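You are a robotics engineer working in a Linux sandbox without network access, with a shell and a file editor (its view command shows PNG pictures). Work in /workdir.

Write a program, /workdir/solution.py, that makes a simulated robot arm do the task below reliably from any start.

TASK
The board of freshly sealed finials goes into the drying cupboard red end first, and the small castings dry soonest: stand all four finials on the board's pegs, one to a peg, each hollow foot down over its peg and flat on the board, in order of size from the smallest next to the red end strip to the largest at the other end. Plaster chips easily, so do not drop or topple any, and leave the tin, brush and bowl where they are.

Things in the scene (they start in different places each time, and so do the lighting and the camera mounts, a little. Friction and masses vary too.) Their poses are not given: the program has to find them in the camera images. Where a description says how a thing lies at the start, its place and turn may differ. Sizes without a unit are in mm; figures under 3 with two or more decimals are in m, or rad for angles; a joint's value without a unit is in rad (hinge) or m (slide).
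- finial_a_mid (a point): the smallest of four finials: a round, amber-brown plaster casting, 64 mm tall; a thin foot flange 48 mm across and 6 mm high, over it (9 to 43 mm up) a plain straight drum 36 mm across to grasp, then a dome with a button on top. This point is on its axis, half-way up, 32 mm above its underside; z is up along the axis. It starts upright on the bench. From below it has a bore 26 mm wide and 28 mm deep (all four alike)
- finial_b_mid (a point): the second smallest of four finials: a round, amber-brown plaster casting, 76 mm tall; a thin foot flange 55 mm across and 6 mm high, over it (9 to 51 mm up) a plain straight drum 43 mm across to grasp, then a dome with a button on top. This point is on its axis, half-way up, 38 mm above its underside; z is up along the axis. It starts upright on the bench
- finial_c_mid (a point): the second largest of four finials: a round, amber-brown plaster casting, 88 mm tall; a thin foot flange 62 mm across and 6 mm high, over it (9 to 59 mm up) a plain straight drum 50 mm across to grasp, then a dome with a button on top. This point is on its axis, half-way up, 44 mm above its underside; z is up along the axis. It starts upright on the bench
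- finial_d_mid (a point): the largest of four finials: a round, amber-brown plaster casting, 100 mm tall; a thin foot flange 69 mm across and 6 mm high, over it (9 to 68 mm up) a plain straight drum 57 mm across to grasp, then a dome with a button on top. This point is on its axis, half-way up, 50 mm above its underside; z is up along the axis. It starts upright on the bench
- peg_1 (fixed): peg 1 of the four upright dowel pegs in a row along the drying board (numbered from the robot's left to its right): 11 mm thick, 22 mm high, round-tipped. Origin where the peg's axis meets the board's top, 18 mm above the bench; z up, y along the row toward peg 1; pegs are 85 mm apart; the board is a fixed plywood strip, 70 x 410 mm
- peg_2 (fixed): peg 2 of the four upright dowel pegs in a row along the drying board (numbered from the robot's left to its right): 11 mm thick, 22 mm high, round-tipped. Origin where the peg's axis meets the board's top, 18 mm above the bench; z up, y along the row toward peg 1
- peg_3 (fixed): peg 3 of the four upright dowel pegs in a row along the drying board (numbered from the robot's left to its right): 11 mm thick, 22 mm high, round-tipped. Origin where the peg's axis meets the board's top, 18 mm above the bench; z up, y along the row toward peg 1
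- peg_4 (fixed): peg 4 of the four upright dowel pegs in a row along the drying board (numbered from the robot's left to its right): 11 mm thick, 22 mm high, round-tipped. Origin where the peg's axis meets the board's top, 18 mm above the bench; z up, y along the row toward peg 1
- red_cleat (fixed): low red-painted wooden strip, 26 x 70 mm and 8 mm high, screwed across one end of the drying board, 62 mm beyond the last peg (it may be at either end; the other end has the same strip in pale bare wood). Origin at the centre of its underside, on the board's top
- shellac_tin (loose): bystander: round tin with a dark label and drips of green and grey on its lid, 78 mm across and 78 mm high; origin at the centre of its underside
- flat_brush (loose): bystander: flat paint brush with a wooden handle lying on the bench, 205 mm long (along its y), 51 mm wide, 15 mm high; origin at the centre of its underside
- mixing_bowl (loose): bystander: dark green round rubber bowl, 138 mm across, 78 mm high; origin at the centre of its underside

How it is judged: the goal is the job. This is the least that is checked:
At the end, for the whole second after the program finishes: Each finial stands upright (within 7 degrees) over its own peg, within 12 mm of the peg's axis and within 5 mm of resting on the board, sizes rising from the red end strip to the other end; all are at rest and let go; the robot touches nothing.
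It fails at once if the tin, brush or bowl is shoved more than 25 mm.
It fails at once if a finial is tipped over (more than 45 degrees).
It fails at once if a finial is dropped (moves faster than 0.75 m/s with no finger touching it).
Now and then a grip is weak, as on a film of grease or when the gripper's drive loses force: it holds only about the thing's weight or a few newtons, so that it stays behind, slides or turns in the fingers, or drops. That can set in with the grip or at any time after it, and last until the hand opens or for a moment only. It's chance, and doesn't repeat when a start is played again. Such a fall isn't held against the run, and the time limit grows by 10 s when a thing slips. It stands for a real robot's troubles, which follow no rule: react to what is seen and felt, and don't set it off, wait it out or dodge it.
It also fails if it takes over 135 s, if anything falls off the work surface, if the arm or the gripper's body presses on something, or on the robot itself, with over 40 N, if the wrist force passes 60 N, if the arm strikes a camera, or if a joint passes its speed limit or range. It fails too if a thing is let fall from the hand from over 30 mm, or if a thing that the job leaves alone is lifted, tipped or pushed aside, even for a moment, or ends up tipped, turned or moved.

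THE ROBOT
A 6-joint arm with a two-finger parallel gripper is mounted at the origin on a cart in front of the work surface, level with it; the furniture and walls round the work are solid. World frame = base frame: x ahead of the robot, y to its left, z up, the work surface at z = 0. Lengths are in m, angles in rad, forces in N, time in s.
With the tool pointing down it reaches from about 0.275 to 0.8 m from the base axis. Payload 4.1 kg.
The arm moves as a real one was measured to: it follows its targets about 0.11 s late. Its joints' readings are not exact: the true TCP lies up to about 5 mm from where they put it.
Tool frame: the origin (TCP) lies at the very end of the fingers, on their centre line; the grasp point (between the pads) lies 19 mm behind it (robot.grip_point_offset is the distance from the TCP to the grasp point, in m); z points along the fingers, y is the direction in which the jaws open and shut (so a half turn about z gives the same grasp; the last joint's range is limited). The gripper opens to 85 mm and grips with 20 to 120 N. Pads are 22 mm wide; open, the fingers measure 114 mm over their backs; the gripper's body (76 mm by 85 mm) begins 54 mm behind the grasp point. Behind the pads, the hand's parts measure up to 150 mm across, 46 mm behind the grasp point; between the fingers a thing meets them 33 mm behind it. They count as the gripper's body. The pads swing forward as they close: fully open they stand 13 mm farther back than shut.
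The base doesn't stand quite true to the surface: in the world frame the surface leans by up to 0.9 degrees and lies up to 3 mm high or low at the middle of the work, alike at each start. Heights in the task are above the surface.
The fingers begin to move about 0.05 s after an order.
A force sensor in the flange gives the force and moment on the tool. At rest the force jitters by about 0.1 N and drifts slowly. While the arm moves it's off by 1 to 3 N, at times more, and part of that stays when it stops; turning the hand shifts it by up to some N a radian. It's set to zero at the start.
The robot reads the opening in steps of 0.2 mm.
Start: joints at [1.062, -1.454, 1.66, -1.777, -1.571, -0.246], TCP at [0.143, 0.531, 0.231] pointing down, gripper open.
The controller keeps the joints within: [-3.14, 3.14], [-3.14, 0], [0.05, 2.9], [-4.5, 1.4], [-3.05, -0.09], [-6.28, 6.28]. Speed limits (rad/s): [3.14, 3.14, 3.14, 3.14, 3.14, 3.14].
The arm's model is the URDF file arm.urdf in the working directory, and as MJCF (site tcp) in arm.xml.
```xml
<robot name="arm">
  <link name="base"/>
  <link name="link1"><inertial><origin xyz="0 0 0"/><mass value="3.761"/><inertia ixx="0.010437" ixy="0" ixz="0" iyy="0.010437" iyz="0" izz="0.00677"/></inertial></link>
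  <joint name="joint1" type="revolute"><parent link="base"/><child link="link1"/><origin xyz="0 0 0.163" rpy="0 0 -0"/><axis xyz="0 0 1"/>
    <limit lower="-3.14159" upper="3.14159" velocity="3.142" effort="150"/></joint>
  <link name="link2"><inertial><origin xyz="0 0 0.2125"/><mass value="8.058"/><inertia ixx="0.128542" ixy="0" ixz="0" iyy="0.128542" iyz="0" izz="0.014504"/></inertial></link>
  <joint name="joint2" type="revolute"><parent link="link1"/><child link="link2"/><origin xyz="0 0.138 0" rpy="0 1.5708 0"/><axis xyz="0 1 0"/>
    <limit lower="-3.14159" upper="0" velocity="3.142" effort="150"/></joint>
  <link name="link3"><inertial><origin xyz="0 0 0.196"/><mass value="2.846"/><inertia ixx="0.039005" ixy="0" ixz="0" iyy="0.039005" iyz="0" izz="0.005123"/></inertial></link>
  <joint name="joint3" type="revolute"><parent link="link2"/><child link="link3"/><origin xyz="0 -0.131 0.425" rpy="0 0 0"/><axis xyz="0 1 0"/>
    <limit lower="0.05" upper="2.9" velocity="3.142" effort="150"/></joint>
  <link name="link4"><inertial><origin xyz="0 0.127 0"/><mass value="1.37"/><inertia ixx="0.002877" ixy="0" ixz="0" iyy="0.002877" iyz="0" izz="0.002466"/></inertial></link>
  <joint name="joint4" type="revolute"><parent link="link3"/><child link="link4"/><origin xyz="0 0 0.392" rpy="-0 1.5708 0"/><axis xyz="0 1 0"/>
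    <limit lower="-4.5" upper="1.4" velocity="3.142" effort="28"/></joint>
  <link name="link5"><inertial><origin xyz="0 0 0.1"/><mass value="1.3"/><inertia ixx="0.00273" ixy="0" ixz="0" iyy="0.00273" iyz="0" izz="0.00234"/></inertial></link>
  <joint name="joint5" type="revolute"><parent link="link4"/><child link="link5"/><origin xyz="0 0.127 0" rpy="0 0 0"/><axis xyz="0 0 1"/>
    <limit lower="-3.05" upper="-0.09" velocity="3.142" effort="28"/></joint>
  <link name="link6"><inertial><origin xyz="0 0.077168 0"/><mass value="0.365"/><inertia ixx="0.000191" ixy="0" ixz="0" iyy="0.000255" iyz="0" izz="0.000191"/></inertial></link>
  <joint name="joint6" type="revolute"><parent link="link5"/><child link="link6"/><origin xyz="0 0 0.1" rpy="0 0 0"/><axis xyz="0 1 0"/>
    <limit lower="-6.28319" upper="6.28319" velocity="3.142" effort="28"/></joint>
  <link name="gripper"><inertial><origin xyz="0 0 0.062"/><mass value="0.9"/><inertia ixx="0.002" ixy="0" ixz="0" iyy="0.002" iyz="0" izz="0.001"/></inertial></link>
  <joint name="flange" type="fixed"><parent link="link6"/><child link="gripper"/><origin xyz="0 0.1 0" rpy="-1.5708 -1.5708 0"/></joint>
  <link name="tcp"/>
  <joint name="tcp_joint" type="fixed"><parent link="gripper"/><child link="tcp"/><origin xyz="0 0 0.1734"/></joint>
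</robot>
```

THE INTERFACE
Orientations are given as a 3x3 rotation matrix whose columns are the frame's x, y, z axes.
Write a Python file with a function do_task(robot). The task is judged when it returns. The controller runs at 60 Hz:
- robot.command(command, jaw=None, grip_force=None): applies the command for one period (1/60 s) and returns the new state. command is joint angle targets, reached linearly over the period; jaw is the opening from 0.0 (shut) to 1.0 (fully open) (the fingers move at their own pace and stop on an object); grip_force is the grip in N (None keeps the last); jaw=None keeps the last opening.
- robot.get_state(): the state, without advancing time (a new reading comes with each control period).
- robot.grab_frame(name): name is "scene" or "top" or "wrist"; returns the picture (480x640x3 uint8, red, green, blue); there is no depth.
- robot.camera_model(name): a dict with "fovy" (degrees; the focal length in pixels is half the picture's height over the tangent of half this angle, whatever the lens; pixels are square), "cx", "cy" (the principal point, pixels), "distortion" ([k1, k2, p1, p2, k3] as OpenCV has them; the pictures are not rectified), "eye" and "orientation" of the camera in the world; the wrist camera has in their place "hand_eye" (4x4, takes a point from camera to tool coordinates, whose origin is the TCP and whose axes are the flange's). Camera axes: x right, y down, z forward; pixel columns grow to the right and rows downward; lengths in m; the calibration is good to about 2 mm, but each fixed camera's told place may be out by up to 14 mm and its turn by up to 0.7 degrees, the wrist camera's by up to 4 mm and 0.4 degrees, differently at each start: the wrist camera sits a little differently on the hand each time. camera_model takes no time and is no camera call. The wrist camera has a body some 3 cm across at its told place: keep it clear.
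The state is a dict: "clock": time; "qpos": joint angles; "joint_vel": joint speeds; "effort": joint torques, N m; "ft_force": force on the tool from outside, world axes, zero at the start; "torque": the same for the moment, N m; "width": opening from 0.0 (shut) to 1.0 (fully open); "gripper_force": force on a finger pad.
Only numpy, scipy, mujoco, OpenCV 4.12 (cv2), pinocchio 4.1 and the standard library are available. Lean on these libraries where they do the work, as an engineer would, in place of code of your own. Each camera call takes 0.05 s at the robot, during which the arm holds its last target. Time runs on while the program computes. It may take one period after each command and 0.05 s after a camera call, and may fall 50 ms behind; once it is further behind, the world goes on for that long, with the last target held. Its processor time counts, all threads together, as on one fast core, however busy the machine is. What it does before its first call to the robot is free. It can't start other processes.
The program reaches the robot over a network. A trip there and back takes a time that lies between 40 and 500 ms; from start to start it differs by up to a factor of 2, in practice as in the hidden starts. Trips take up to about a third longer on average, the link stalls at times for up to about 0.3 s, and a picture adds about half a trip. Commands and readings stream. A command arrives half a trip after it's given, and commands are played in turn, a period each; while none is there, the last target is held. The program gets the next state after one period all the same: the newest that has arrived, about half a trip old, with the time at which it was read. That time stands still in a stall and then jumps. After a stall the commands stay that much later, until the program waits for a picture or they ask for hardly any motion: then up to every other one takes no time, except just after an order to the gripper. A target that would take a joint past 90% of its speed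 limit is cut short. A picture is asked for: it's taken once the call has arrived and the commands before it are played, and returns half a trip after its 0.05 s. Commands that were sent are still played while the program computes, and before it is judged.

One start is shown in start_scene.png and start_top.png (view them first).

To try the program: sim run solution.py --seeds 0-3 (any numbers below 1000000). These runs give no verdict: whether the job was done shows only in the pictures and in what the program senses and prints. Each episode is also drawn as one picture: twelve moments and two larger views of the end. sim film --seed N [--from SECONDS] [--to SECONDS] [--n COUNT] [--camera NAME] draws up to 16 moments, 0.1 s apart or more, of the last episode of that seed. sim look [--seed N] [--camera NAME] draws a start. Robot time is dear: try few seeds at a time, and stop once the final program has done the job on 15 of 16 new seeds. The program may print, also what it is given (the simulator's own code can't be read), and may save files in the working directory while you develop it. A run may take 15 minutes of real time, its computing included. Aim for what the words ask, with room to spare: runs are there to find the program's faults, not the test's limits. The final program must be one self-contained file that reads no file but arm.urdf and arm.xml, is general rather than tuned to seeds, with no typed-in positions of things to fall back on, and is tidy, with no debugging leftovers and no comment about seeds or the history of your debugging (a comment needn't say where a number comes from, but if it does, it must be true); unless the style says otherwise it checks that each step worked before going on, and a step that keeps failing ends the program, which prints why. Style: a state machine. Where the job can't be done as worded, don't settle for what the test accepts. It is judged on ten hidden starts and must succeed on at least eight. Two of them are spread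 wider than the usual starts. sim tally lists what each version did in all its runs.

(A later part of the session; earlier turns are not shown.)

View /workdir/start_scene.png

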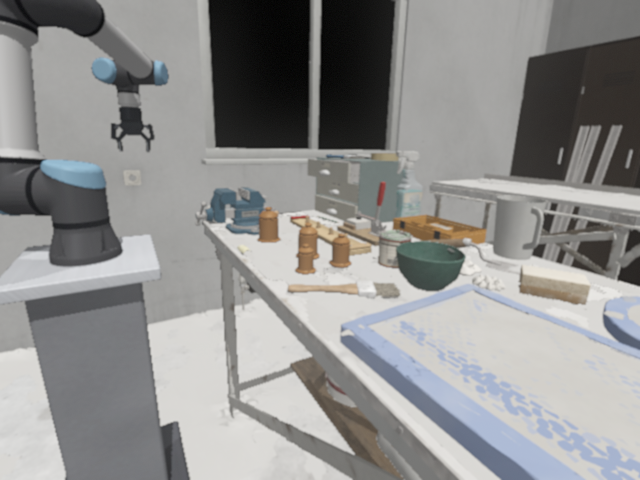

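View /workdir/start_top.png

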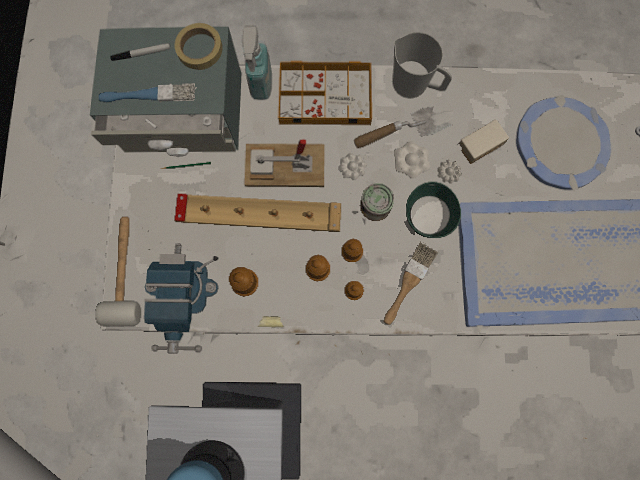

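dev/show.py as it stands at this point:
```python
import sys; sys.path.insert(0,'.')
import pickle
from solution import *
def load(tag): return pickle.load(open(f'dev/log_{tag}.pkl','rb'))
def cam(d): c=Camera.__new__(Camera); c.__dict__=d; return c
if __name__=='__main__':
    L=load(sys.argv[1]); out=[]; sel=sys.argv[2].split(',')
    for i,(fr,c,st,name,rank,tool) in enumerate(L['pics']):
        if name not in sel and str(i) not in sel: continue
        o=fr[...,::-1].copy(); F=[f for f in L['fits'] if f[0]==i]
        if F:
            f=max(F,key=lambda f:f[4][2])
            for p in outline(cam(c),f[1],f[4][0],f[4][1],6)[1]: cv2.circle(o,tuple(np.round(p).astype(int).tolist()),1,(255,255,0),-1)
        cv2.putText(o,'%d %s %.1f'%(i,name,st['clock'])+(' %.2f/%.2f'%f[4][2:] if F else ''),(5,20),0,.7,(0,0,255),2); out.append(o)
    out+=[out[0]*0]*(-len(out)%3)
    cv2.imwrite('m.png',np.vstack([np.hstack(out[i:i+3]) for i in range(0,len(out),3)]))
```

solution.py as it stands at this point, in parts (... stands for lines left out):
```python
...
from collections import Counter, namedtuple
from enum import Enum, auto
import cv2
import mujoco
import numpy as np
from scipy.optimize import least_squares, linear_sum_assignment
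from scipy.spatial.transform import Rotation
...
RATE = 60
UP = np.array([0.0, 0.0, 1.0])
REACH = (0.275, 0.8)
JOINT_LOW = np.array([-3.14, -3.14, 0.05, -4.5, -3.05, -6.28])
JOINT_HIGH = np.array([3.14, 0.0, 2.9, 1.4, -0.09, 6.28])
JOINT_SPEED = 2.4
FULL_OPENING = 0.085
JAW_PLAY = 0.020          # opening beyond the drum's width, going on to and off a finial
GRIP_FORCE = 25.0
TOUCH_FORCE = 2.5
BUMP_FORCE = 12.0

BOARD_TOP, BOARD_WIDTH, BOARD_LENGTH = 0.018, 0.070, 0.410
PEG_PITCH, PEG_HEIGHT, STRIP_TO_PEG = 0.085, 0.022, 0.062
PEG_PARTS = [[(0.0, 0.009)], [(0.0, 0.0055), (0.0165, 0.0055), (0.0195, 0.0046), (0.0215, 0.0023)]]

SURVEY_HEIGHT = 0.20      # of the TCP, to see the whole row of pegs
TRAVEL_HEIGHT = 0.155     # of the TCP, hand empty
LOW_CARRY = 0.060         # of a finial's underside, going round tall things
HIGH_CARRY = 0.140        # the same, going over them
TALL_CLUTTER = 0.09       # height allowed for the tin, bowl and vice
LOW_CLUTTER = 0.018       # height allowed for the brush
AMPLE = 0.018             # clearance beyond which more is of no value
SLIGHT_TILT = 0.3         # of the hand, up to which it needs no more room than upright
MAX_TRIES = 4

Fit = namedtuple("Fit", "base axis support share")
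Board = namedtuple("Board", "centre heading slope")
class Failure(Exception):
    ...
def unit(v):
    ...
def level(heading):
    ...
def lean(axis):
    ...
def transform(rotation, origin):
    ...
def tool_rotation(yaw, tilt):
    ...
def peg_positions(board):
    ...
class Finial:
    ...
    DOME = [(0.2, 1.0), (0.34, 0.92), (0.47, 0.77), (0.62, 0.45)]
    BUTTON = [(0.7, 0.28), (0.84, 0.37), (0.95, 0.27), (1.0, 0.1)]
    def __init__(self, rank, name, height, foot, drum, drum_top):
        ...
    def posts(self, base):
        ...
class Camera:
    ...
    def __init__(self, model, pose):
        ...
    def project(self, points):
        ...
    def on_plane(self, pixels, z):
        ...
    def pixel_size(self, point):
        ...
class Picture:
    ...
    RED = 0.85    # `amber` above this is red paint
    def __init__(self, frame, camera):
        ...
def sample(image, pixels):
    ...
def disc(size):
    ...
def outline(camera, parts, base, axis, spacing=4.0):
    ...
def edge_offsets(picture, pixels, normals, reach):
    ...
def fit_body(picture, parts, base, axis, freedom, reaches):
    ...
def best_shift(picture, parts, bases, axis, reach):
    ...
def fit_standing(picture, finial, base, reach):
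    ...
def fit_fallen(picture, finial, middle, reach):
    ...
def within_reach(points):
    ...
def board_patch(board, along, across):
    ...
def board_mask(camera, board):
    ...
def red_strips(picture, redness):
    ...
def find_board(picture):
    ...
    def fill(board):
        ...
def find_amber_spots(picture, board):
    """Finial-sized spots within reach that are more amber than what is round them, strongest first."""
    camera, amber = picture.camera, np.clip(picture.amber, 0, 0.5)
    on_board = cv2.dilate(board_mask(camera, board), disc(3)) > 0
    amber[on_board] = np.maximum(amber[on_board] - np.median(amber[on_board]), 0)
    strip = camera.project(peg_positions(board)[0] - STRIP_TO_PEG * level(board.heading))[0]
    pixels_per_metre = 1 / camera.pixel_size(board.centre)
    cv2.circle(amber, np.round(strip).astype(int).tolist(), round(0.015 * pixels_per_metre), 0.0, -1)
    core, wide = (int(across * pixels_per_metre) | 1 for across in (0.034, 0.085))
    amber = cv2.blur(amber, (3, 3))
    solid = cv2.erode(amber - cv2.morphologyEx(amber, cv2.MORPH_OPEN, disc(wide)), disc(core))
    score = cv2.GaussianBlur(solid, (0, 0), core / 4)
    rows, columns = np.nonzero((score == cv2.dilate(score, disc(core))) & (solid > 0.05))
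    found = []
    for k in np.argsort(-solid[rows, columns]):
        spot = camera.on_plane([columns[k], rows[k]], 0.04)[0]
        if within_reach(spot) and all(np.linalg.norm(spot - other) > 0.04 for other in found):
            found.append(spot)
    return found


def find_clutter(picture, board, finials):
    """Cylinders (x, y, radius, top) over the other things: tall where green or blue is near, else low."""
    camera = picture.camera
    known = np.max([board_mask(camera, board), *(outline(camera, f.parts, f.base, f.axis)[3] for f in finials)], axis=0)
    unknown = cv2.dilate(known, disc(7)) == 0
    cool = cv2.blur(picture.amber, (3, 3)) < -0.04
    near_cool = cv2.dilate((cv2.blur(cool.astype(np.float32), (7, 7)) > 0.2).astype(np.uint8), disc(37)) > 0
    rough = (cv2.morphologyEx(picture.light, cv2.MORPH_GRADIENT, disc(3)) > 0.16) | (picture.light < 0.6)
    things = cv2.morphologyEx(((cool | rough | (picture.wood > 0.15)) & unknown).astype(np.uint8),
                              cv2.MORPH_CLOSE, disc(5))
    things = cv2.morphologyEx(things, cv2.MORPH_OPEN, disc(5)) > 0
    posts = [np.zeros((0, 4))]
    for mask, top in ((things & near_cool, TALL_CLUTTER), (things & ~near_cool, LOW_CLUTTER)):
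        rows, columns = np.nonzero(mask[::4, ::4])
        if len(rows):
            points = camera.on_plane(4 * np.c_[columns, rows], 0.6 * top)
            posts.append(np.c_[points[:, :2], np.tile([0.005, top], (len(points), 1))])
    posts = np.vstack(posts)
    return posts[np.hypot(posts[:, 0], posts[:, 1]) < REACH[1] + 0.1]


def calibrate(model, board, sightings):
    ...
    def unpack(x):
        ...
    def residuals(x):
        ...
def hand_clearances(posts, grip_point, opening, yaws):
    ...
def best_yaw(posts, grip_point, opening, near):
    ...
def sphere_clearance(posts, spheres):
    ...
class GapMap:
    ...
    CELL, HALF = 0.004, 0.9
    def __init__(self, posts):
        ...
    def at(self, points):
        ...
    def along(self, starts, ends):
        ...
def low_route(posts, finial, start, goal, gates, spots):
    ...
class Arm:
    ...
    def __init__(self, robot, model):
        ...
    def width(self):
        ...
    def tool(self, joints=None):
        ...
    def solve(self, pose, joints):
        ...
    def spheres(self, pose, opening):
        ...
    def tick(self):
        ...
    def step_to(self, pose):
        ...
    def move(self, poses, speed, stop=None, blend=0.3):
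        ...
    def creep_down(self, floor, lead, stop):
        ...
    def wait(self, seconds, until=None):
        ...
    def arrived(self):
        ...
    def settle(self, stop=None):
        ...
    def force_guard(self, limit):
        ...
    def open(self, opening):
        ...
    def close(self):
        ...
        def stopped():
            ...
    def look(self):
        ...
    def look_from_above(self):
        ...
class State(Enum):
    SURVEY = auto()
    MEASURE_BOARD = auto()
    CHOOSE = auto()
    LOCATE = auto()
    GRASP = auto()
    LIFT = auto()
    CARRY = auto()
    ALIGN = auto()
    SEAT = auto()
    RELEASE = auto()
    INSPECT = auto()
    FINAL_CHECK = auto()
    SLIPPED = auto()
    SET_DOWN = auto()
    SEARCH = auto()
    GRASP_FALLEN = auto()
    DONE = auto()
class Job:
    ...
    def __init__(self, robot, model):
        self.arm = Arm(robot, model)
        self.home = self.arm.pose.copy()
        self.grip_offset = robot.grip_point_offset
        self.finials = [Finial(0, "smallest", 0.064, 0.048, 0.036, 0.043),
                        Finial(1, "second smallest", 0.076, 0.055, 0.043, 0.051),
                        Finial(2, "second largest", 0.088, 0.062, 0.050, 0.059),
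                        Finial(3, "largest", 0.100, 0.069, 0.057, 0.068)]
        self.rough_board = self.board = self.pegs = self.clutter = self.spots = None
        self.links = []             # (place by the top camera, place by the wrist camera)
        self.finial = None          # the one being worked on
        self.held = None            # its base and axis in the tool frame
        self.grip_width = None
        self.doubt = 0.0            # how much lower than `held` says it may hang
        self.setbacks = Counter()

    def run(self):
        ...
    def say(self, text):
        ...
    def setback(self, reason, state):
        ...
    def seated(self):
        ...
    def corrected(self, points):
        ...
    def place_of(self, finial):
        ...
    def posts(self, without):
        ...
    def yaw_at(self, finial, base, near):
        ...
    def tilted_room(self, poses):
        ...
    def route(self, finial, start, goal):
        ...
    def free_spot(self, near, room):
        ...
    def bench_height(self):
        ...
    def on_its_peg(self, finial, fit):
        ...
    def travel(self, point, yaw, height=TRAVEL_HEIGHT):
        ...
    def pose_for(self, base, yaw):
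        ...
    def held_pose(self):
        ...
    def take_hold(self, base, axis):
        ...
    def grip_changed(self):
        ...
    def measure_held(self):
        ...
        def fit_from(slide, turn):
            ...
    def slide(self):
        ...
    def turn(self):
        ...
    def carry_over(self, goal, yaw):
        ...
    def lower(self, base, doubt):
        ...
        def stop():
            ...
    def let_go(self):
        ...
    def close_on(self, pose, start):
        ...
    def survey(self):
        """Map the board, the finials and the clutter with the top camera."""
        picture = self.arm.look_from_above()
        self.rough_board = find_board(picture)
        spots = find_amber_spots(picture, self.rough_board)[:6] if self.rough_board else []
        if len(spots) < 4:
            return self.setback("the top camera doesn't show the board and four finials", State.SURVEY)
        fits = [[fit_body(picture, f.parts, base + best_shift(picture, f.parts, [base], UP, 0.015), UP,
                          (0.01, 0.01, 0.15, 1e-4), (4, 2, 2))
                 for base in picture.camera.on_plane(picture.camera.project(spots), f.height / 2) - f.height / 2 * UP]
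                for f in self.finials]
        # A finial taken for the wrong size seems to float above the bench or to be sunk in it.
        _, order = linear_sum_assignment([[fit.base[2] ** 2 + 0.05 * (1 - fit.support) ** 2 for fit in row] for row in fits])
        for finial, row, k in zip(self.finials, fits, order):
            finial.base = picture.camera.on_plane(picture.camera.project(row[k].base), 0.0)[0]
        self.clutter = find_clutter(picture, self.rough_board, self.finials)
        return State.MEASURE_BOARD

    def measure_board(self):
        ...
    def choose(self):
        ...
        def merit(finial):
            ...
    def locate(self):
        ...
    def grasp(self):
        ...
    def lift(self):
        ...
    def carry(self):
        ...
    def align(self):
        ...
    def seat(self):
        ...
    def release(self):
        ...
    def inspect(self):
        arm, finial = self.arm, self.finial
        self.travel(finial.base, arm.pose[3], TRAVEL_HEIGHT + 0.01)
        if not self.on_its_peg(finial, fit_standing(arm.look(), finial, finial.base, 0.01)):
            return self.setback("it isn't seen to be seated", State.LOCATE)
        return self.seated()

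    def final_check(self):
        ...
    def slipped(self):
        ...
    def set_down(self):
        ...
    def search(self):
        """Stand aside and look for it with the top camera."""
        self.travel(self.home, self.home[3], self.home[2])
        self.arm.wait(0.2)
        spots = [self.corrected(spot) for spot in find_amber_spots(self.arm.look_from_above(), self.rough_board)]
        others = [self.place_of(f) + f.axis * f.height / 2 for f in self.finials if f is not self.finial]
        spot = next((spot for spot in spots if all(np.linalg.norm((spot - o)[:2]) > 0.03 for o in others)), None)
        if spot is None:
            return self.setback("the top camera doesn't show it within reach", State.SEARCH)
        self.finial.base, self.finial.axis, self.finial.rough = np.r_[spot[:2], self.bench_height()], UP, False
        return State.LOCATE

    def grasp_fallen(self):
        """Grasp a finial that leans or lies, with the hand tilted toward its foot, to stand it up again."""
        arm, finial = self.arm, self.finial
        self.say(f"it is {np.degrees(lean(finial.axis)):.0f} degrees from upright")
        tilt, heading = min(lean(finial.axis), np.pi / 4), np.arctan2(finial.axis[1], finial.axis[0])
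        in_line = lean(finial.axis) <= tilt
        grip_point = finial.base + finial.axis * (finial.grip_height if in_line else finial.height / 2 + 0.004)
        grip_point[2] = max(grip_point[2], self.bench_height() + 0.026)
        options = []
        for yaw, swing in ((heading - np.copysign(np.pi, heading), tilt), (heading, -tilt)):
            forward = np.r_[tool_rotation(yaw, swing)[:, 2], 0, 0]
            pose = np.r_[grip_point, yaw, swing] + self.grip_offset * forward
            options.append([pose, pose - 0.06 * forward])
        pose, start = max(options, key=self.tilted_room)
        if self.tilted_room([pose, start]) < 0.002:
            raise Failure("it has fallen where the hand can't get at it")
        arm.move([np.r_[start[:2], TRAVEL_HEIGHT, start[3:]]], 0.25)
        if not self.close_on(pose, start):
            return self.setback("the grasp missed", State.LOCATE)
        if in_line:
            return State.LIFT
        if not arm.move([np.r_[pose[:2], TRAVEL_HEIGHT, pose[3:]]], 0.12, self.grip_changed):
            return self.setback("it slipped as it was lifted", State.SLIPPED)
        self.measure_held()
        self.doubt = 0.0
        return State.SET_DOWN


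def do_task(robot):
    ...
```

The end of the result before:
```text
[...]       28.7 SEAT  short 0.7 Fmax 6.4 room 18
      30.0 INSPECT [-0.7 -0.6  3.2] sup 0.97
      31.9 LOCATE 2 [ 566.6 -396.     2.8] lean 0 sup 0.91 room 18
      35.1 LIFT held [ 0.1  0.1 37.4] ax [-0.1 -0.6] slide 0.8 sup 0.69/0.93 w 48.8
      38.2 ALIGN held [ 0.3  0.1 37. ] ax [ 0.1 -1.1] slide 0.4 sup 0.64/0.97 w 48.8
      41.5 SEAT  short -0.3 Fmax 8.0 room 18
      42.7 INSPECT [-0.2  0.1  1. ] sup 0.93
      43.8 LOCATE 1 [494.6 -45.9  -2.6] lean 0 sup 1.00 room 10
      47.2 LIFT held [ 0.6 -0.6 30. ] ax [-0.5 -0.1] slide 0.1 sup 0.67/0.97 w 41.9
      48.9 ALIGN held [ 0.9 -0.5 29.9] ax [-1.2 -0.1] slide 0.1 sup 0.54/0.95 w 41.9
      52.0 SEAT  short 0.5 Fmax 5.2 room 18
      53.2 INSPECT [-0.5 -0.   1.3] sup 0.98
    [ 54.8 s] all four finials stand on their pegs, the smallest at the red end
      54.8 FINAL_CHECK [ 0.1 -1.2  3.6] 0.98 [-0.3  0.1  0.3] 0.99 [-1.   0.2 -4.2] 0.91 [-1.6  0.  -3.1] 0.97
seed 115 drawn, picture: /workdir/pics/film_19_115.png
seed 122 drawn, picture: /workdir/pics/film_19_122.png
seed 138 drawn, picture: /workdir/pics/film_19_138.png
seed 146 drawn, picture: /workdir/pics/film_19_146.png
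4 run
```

```bash
cd /workdir; sim film --seed 115 --from 43.4 --to 44.7 --n 8 --camera scene; sim film --seed 115 --from 43.9 --to 44.7 --n 6 --camera wrist; ls -t pics | head -3; python3 -c "
import sys; sys.path.insert(0,'dev')
from show import *
np.set_printoptions(precision=3,suppress=True,linewidth=160)
L=load(278759); print(L['job']['pegs'])
for n,p,s in L['ticks'][-130::4]: print(n,round(s['clock'],2),p,s['qpos'],s['ft_force'].round(1),round(s['width']*85))
"; cp $(ls -t pics/* | sed -n 1p) m0.png; cp $(ls -t pics/* | sed -n 2p) m1.png
```

View /workdir/m0.png

View /workdir/m1.png

```text
picture: /workdir/pics/part_0_115.png
picture: /workdir/pics/part_1_115.png
part_1_115.png
part_0_115.png
film_19_146.png
Traceback (most recent call last):
  File "<string>", line 5, in <module>
    L=load(278759); print(L['job']['pegs'])
  File "/workdir/dev/show.py", line 4, in load
    def load(tag): return pickle.load(open(f'dev/log_{tag}.pkl','rb'))
                                      ~~~~^^^^^^^^^^^^^^^^^^^^^^^^^^^
FileNotFoundError: [Errno 2] No such file or directory: 'dev/log_278759.pkl'
```

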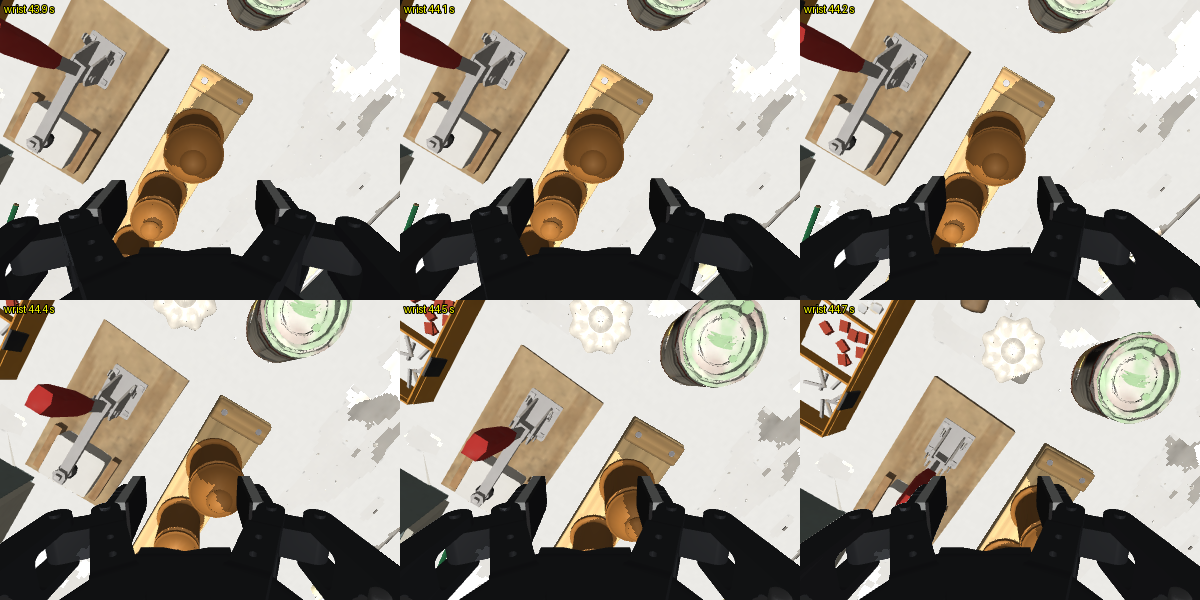

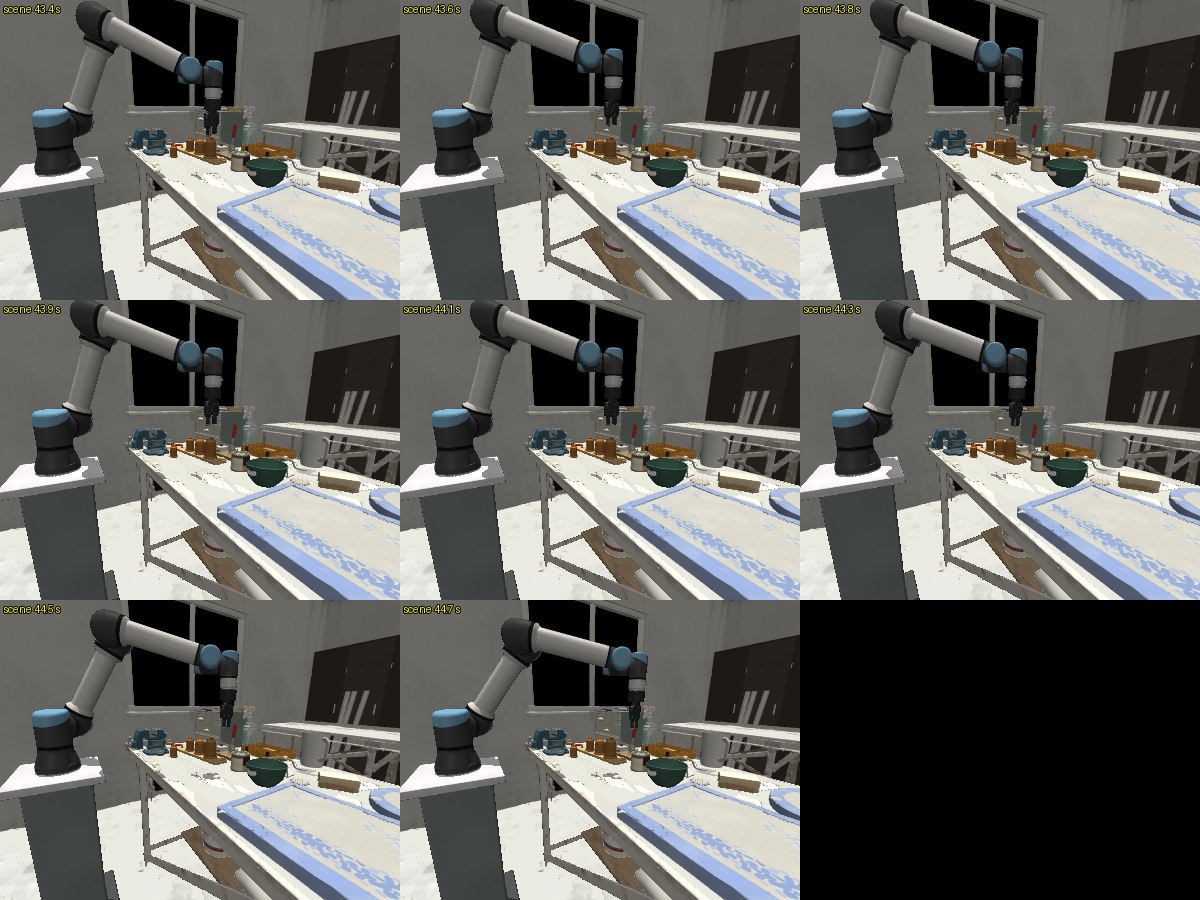

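```bash
cd /workdir; mkdir -p dev/tops; cat > dev/p2.py <<'E'
import pickle
def do_task(robot):
    m=robot.camera_model('top'); pickle.dump((m,[robot.grab_frame('top') for _ in range(3)]),open('dev/tops/%d.pkl'%int(abs(m['eye'][0])*1e6),'wb'))
E
sim run dev/p2.py --seeds 115,121,136 | grep ran
cat > dev/t7.py <<'E'
import sys,time,glob; sys.path.insert(0,'.')
import pickle
import solution
from solution import *
np.set_printoptions(precision=2,suppress=True,linewidth=170)
L=pickle.load(open(f'dev/p1_297768.pkl','rb'))
class R:
    grip_point_offset=.0187
    def get_state(s): return L['frames'][0][2]
    def camera_model(s,n): return M if n=='top' else L['models'][n]
    def grab_frame(s,n): return im
A=solution.linear_sum_assignment
def lsa(C):
    r=A(C); print(r[1],np.array(C)[r]**.5,np.array(C)[0]**.5); return r
solution.linear_sum_assignment=lsa
out=[]
for fn in sorted(glob.glob('dev/tops/*')):
  M,ims=pickle.load(open(fn,'rb'))
  for im in ims:
    j=Job(R(),mujoco.MjModel.from_xml_path('arm.xml')); print(fn); st=j.survey(); P=j.arm.look_from_above()
    print(np.array(find_amber_spots(P,j.rough_board))[:,:2].T)
  out.append(cv2.resize(np.hstack([im[140:340,130:490,::-1],cv2.applyColorMap(np.clip(P.amber[140:340,130:490]*500,0,255).astype('u1'),cv2.COLORMAP_TURBO)]),None,fx=2.5,fy=2.5))
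cv2.imwrite('m.png',np.vstack(out))
E
python3 dev/t7.py
```

View /workdir/m.png

```text
seed 115: ran (2.02 s)
seed 121: ran (1.77 s)
seed 136: ran (1.78 s)
dev/tops/259194.pkl
[2 3 0 1] [0.02 0.02 0.02 0.02] [0.11 0.1  0.02 0.08 0.18 0.17]
[[ 0.53  0.41  0.49  0.5   0.77  0.7   0.69  0.43]
 [-0.34 -0.08 -0.24 -0.08 -0.21 -0.17 -0.24 -0.5 ]]
dev/tops/259194.pkl
[2 3 0 1] [0.02 0.02 0.02 0.02] [0.11 0.11 0.02 0.08 0.16 0.13]
[[ 0.53  0.41  0.49  0.5   0.7   0.69  0.43  0.77  0.76]
 [-0.34 -0.08 -0.24 -0.08 -0.17 -0.24 -0.5  -0.22 -0.17]]
dev/tops/259194.pkl
[2 3 0 1] [0.02 0.02 0.02 0.02] [0.12 0.11 0.02 0.08 0.15 0.13]
[[ 0.53  0.41  0.49  0.5   0.7   0.69  0.43  0.77  0.76]
 [-0.34 -0.08 -0.24 -0.08 -0.17 -0.24 -0.5  -0.22 -0.18]]
dev/tops/278759.pkl
[4 1 2 0] [0.14 0.01 0.03 0.02] [0.16 0.08 0.09 0.18 0.14 0.15]
[[ 0.48  0.52  0.43  0.77  0.7   0.7   0.48  0.76  0.69]
 [-0.48 -0.39 -0.29 -0.2  -0.23 -0.16 -0.08 -0.16 -0.09]]
dev/tops/278759.pkl
[5 1 2 0] [0.13 0.01 0.03 0.02] [0.16 0.08 0.1  0.18 0.14 0.13]
[[ 0.48  0.52  0.43  0.77  0.7   0.7   0.48  0.76]
 [-0.48 -0.39 -0.29 -0.2  -0.16 -0.23 -0.08 -0.16]]
dev/tops/278759.pkl
[5 1 2 0] [0.13 0.01 0.03 0.02] [0.14 0.08 0.1  0.17 0.15 0.13]
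[[ 0.48  0.51  0.43  0.77  0.7   0.7   0.48  0.76]
 [-0.48 -0.39 -0.29 -0.2  -0.16 -0.23 -0.08 -0.16]]
dev/tops/297233.pkl
[3 1 0 2] [0.02 0.02 0.02 0.02] [0.09 0.06 0.1  0.02 0.14 0.14]
[[ 0.44  0.55  0.44  0.52  0.46  0.72  0.72  0.79]
 [-0.07 -0.38 -0.36 -0.16 -0.5  -0.14 -0.21 -0.14]]
dev/tops/297233.pkl
[3 1 0 2] [0.02 0.02 0.02 0.02] [0.08 0.06 0.11 0.02 0.14 0.14]
[[ 0.44  0.55  0.44  0.52  0.46  0.72  0.72  0.79  0.52]
 [-0.06 -0.38 -0.36 -0.16 -0.5  -0.21 -0.14 -0.14 -0.54]]
dev/tops/297233.pkl
[2 1 0 3] [0.02 0.02 0.02 0.02] [0.09 0.07 0.02 0.1  0.14 0.14]
[[ 0.44  0.55  0.52  0.44  0.46  0.72  0.72  0.79  0.52]
 [-0.07 -0.38 -0.16 -0.36 -0.5  -0.21 -0.14 -0.14 -0.54]]
```

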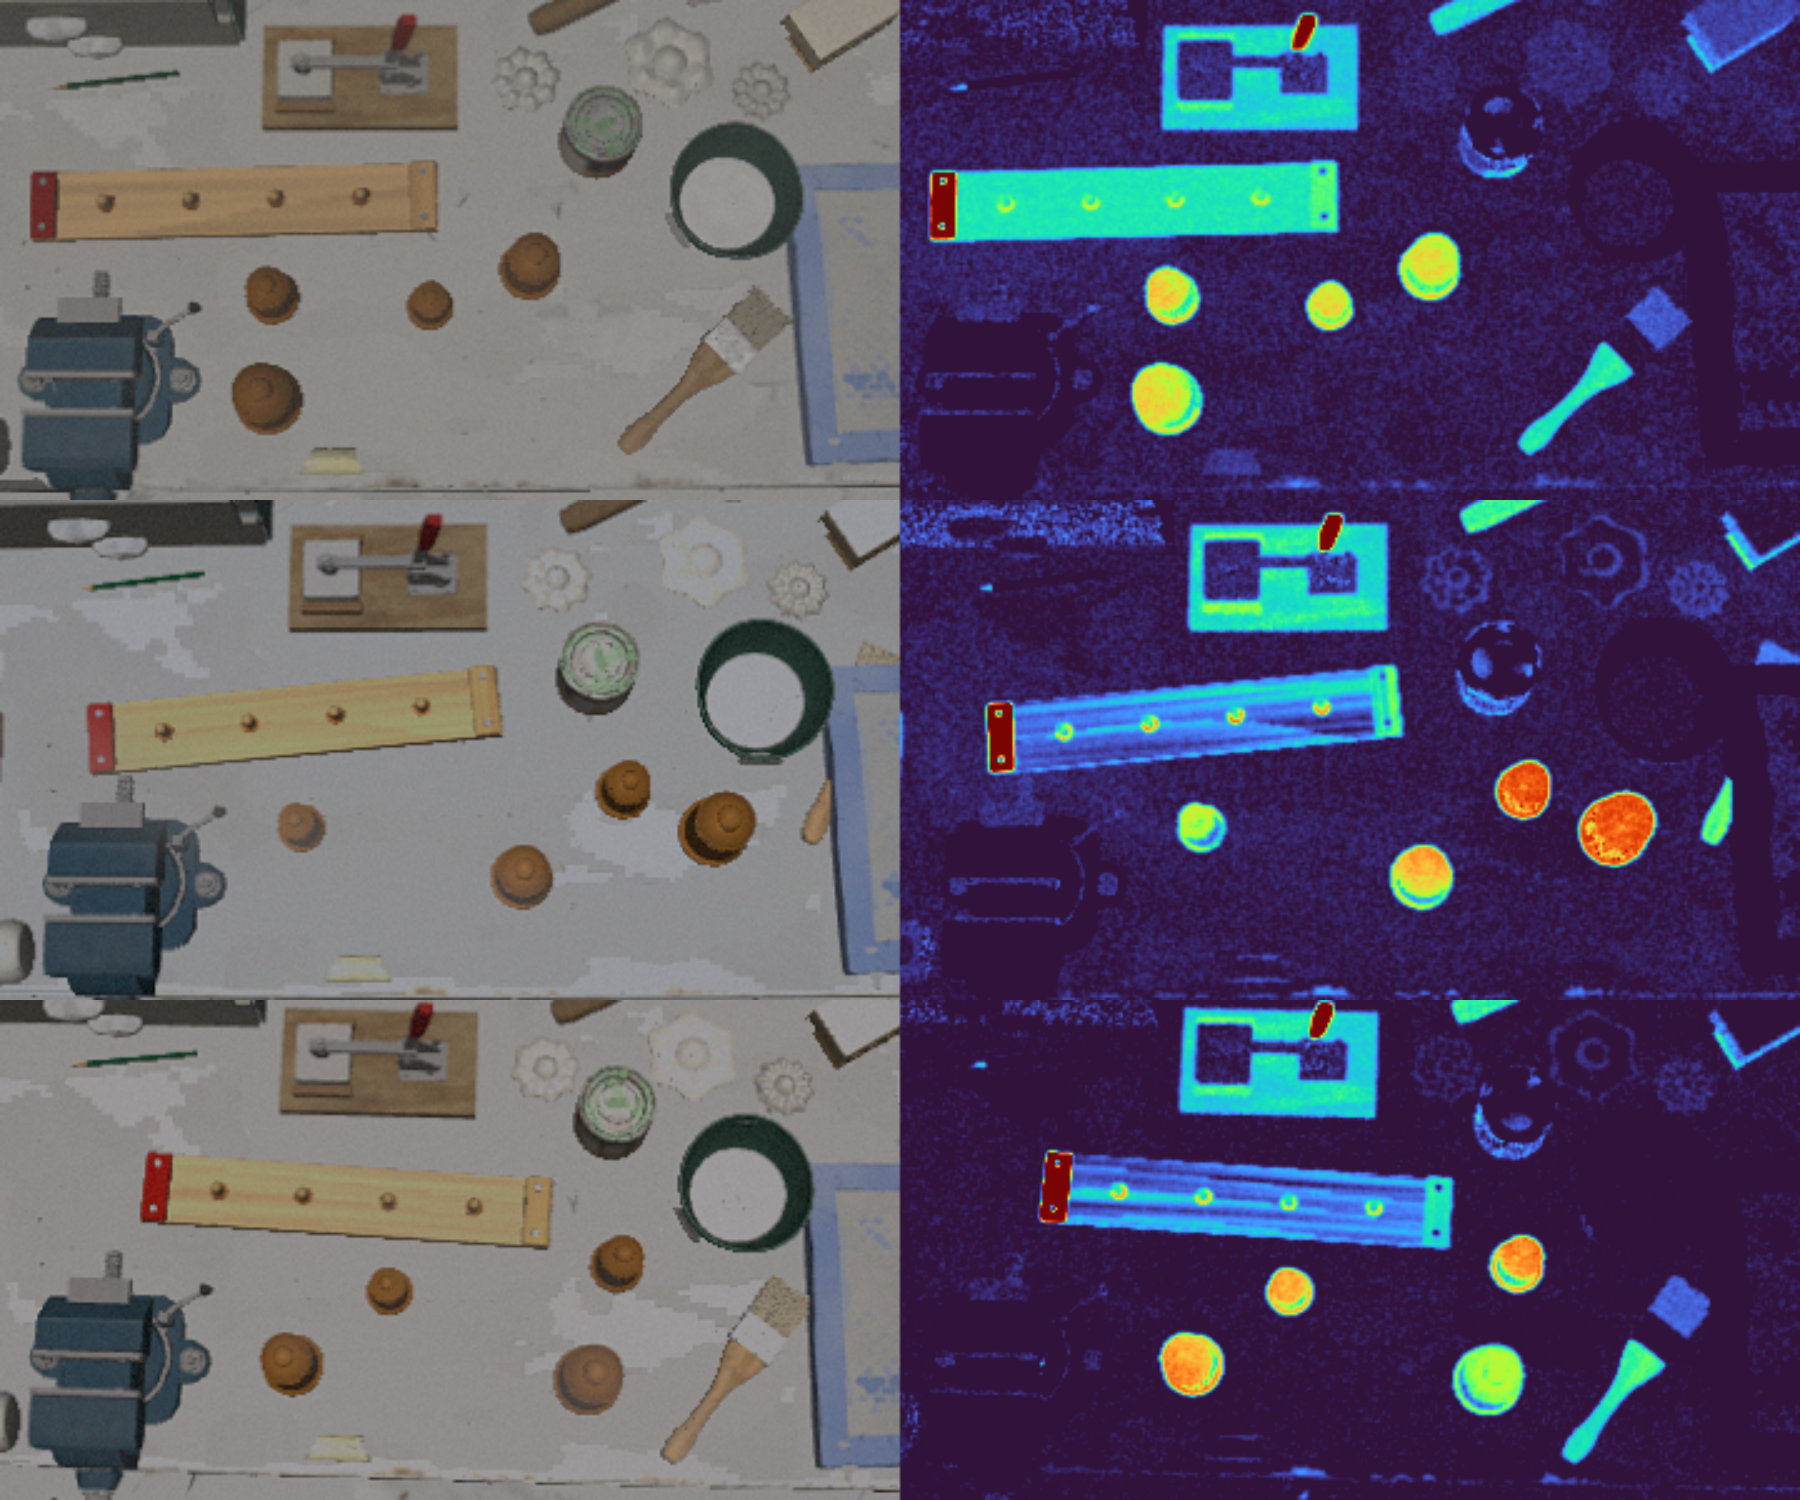

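```bash
cd /workdir; python3 - <<'E'
s=open('solution.py').read()
def rep(a,b):
    global s
    assert s.count(a)==1,a
    s=s.replace(a,b)
def between(a,b,new):
    global s
    i=s.index(a); j=s.index(b,i); s=s[:i]+new+s[j:]
rep("(solid > 0.05))","(solid > 0.04))")
rep("np.argsort(-solid[rows, columns])","np.argsort(-cv2.blur(amber, (core, core))[rows, columns])")
rep("self.rough_board)[:6] if","self.rough_board)[:12] if")
between("        _, order = linear_sum","        for finial, row, k in zip",'''        cost = np.array([[np.hypot(fit.base[2], 0.22 * (1 - fit.support)) for fit in row] for row in fits])
        ranks, order = linear_sum_assignment(cost ** 2)
        if cost[ranks, order].max() > 0.085:
            return self.setback("what the top camera shows doesn't match the four finials", State.SURVEY)
        self.decoys = [spot for k, spot in enumerate(spots) if k not in order]
''')
rep("self.clutter = self.spots = None","self.clutter = self.decoys = self.spots = None")
rep("if f is not self.finial]\n        spot =","if f is not self.finial]\n        others += [self.corrected(decoy) for decoy in self.decoys]\n        spot =")
rep("TRAVEL_HEIGHT = 0.155 ","TRAVEL_HEIGHT = 0.19  ")
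rep("HIGH_CARRY = 0.140","HIGH_CARRY = 0.150")
rep("self.travel(finial.base, arm.pose[3], TRAVEL_HEIGHT + 0.01)","self.travel(finial.base, arm.pose[3])")
rep("tall where green or blue is near, else low","tall if bulky or near green or blue, else low")
rep('''    things = cv2.morphologyEx(things, cv2.MORPH_OPEN, disc(5)) > 0
''','''    things = cv2.morphologyEx(things, cv2.MORPH_OPEN, disc(5))
    bulky = cv2.dilate(cv2.erode(cv2.morphologyEx(things, cv2.MORPH_CLOSE, disc(21)), disc(33)), disc(51)) > 0
    things, tall = things > 0, near_cool | bulky
''')
rep("((things & near_cool, TALL_CLUTTER), (things & ~near_cool, LOW_CLUTTER))","((things & tall, TALL_CLUTTER), (things & ~tall, LOW_CLUTTER))")
rep("# height allowed for the tin, bowl and vice","# height allowed for the tin, the bowl and the tools beside the board")
rep("arm.move([np.r_[start[:2], TRAVEL_HEIGHT, start[3:]]], 0.25)","arm.move([np.r_[start[:2], TRAVEL_HEIGHT, start[3:]]], 0.25)")
open('solution.py','w').write(s)
E
python3 dev/t7.py | grep -v -e '^ ' -e '\[\[' -e dev; python3 dev/t5.py | cut -c1-62 | column -c 200
```

View /workdir/m.png

```text
[4 3 2 1] [0.02 0.02 0.02 0.02] [0.17 0.1  0.11 0.07 0.02 0.16 0.12 0.17 0.12]
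[3 2 1 0] [0.02 0.02 0.02 0.02] [0.1  0.1  0.08 0.02 0.17 0.15 0.13 0.16 0.12 0.16]
[3 2 1 0] [0.02 0.02 0.02 0.02] [0.1  0.12 0.08 0.02 0.15 0.13 0.13 0.15 0.12 0.16]
[4 0 2 1] [0.02 0.01 0.03 0.02] [0.08 0.16 0.09 0.18 0.02 0.13 0.13 0.14 0.17]
[4 1 2 0] [0.02 0.01 0.03 0.02] [0.16 0.08 0.1  0.18 0.02 0.13 0.14 0.18]
[4 1 2 0] [0.01 0.01 0.03 0.02] [0.13 0.08 0.1  0.17 0.01 0.13 0.15 0.16]
[2 1 0 3] [0.02 0.02 0.02 0.02] [0.09 0.06 0.02 0.1  0.13 0.13 0.17 0.14 0.16]
[2 1 0 3] [0.02 0.02 0.02 0.02] [0.08 0.06 0.02 0.1  0.14 0.14 0.16 0.14 0.15]
[2 1 0 3] [0.02 0.02 0.02 0.02] [0.09 0.07 0.02 0.1  0.14 0.14 0.17 0.14 0.15]
bash: column: command not found
```

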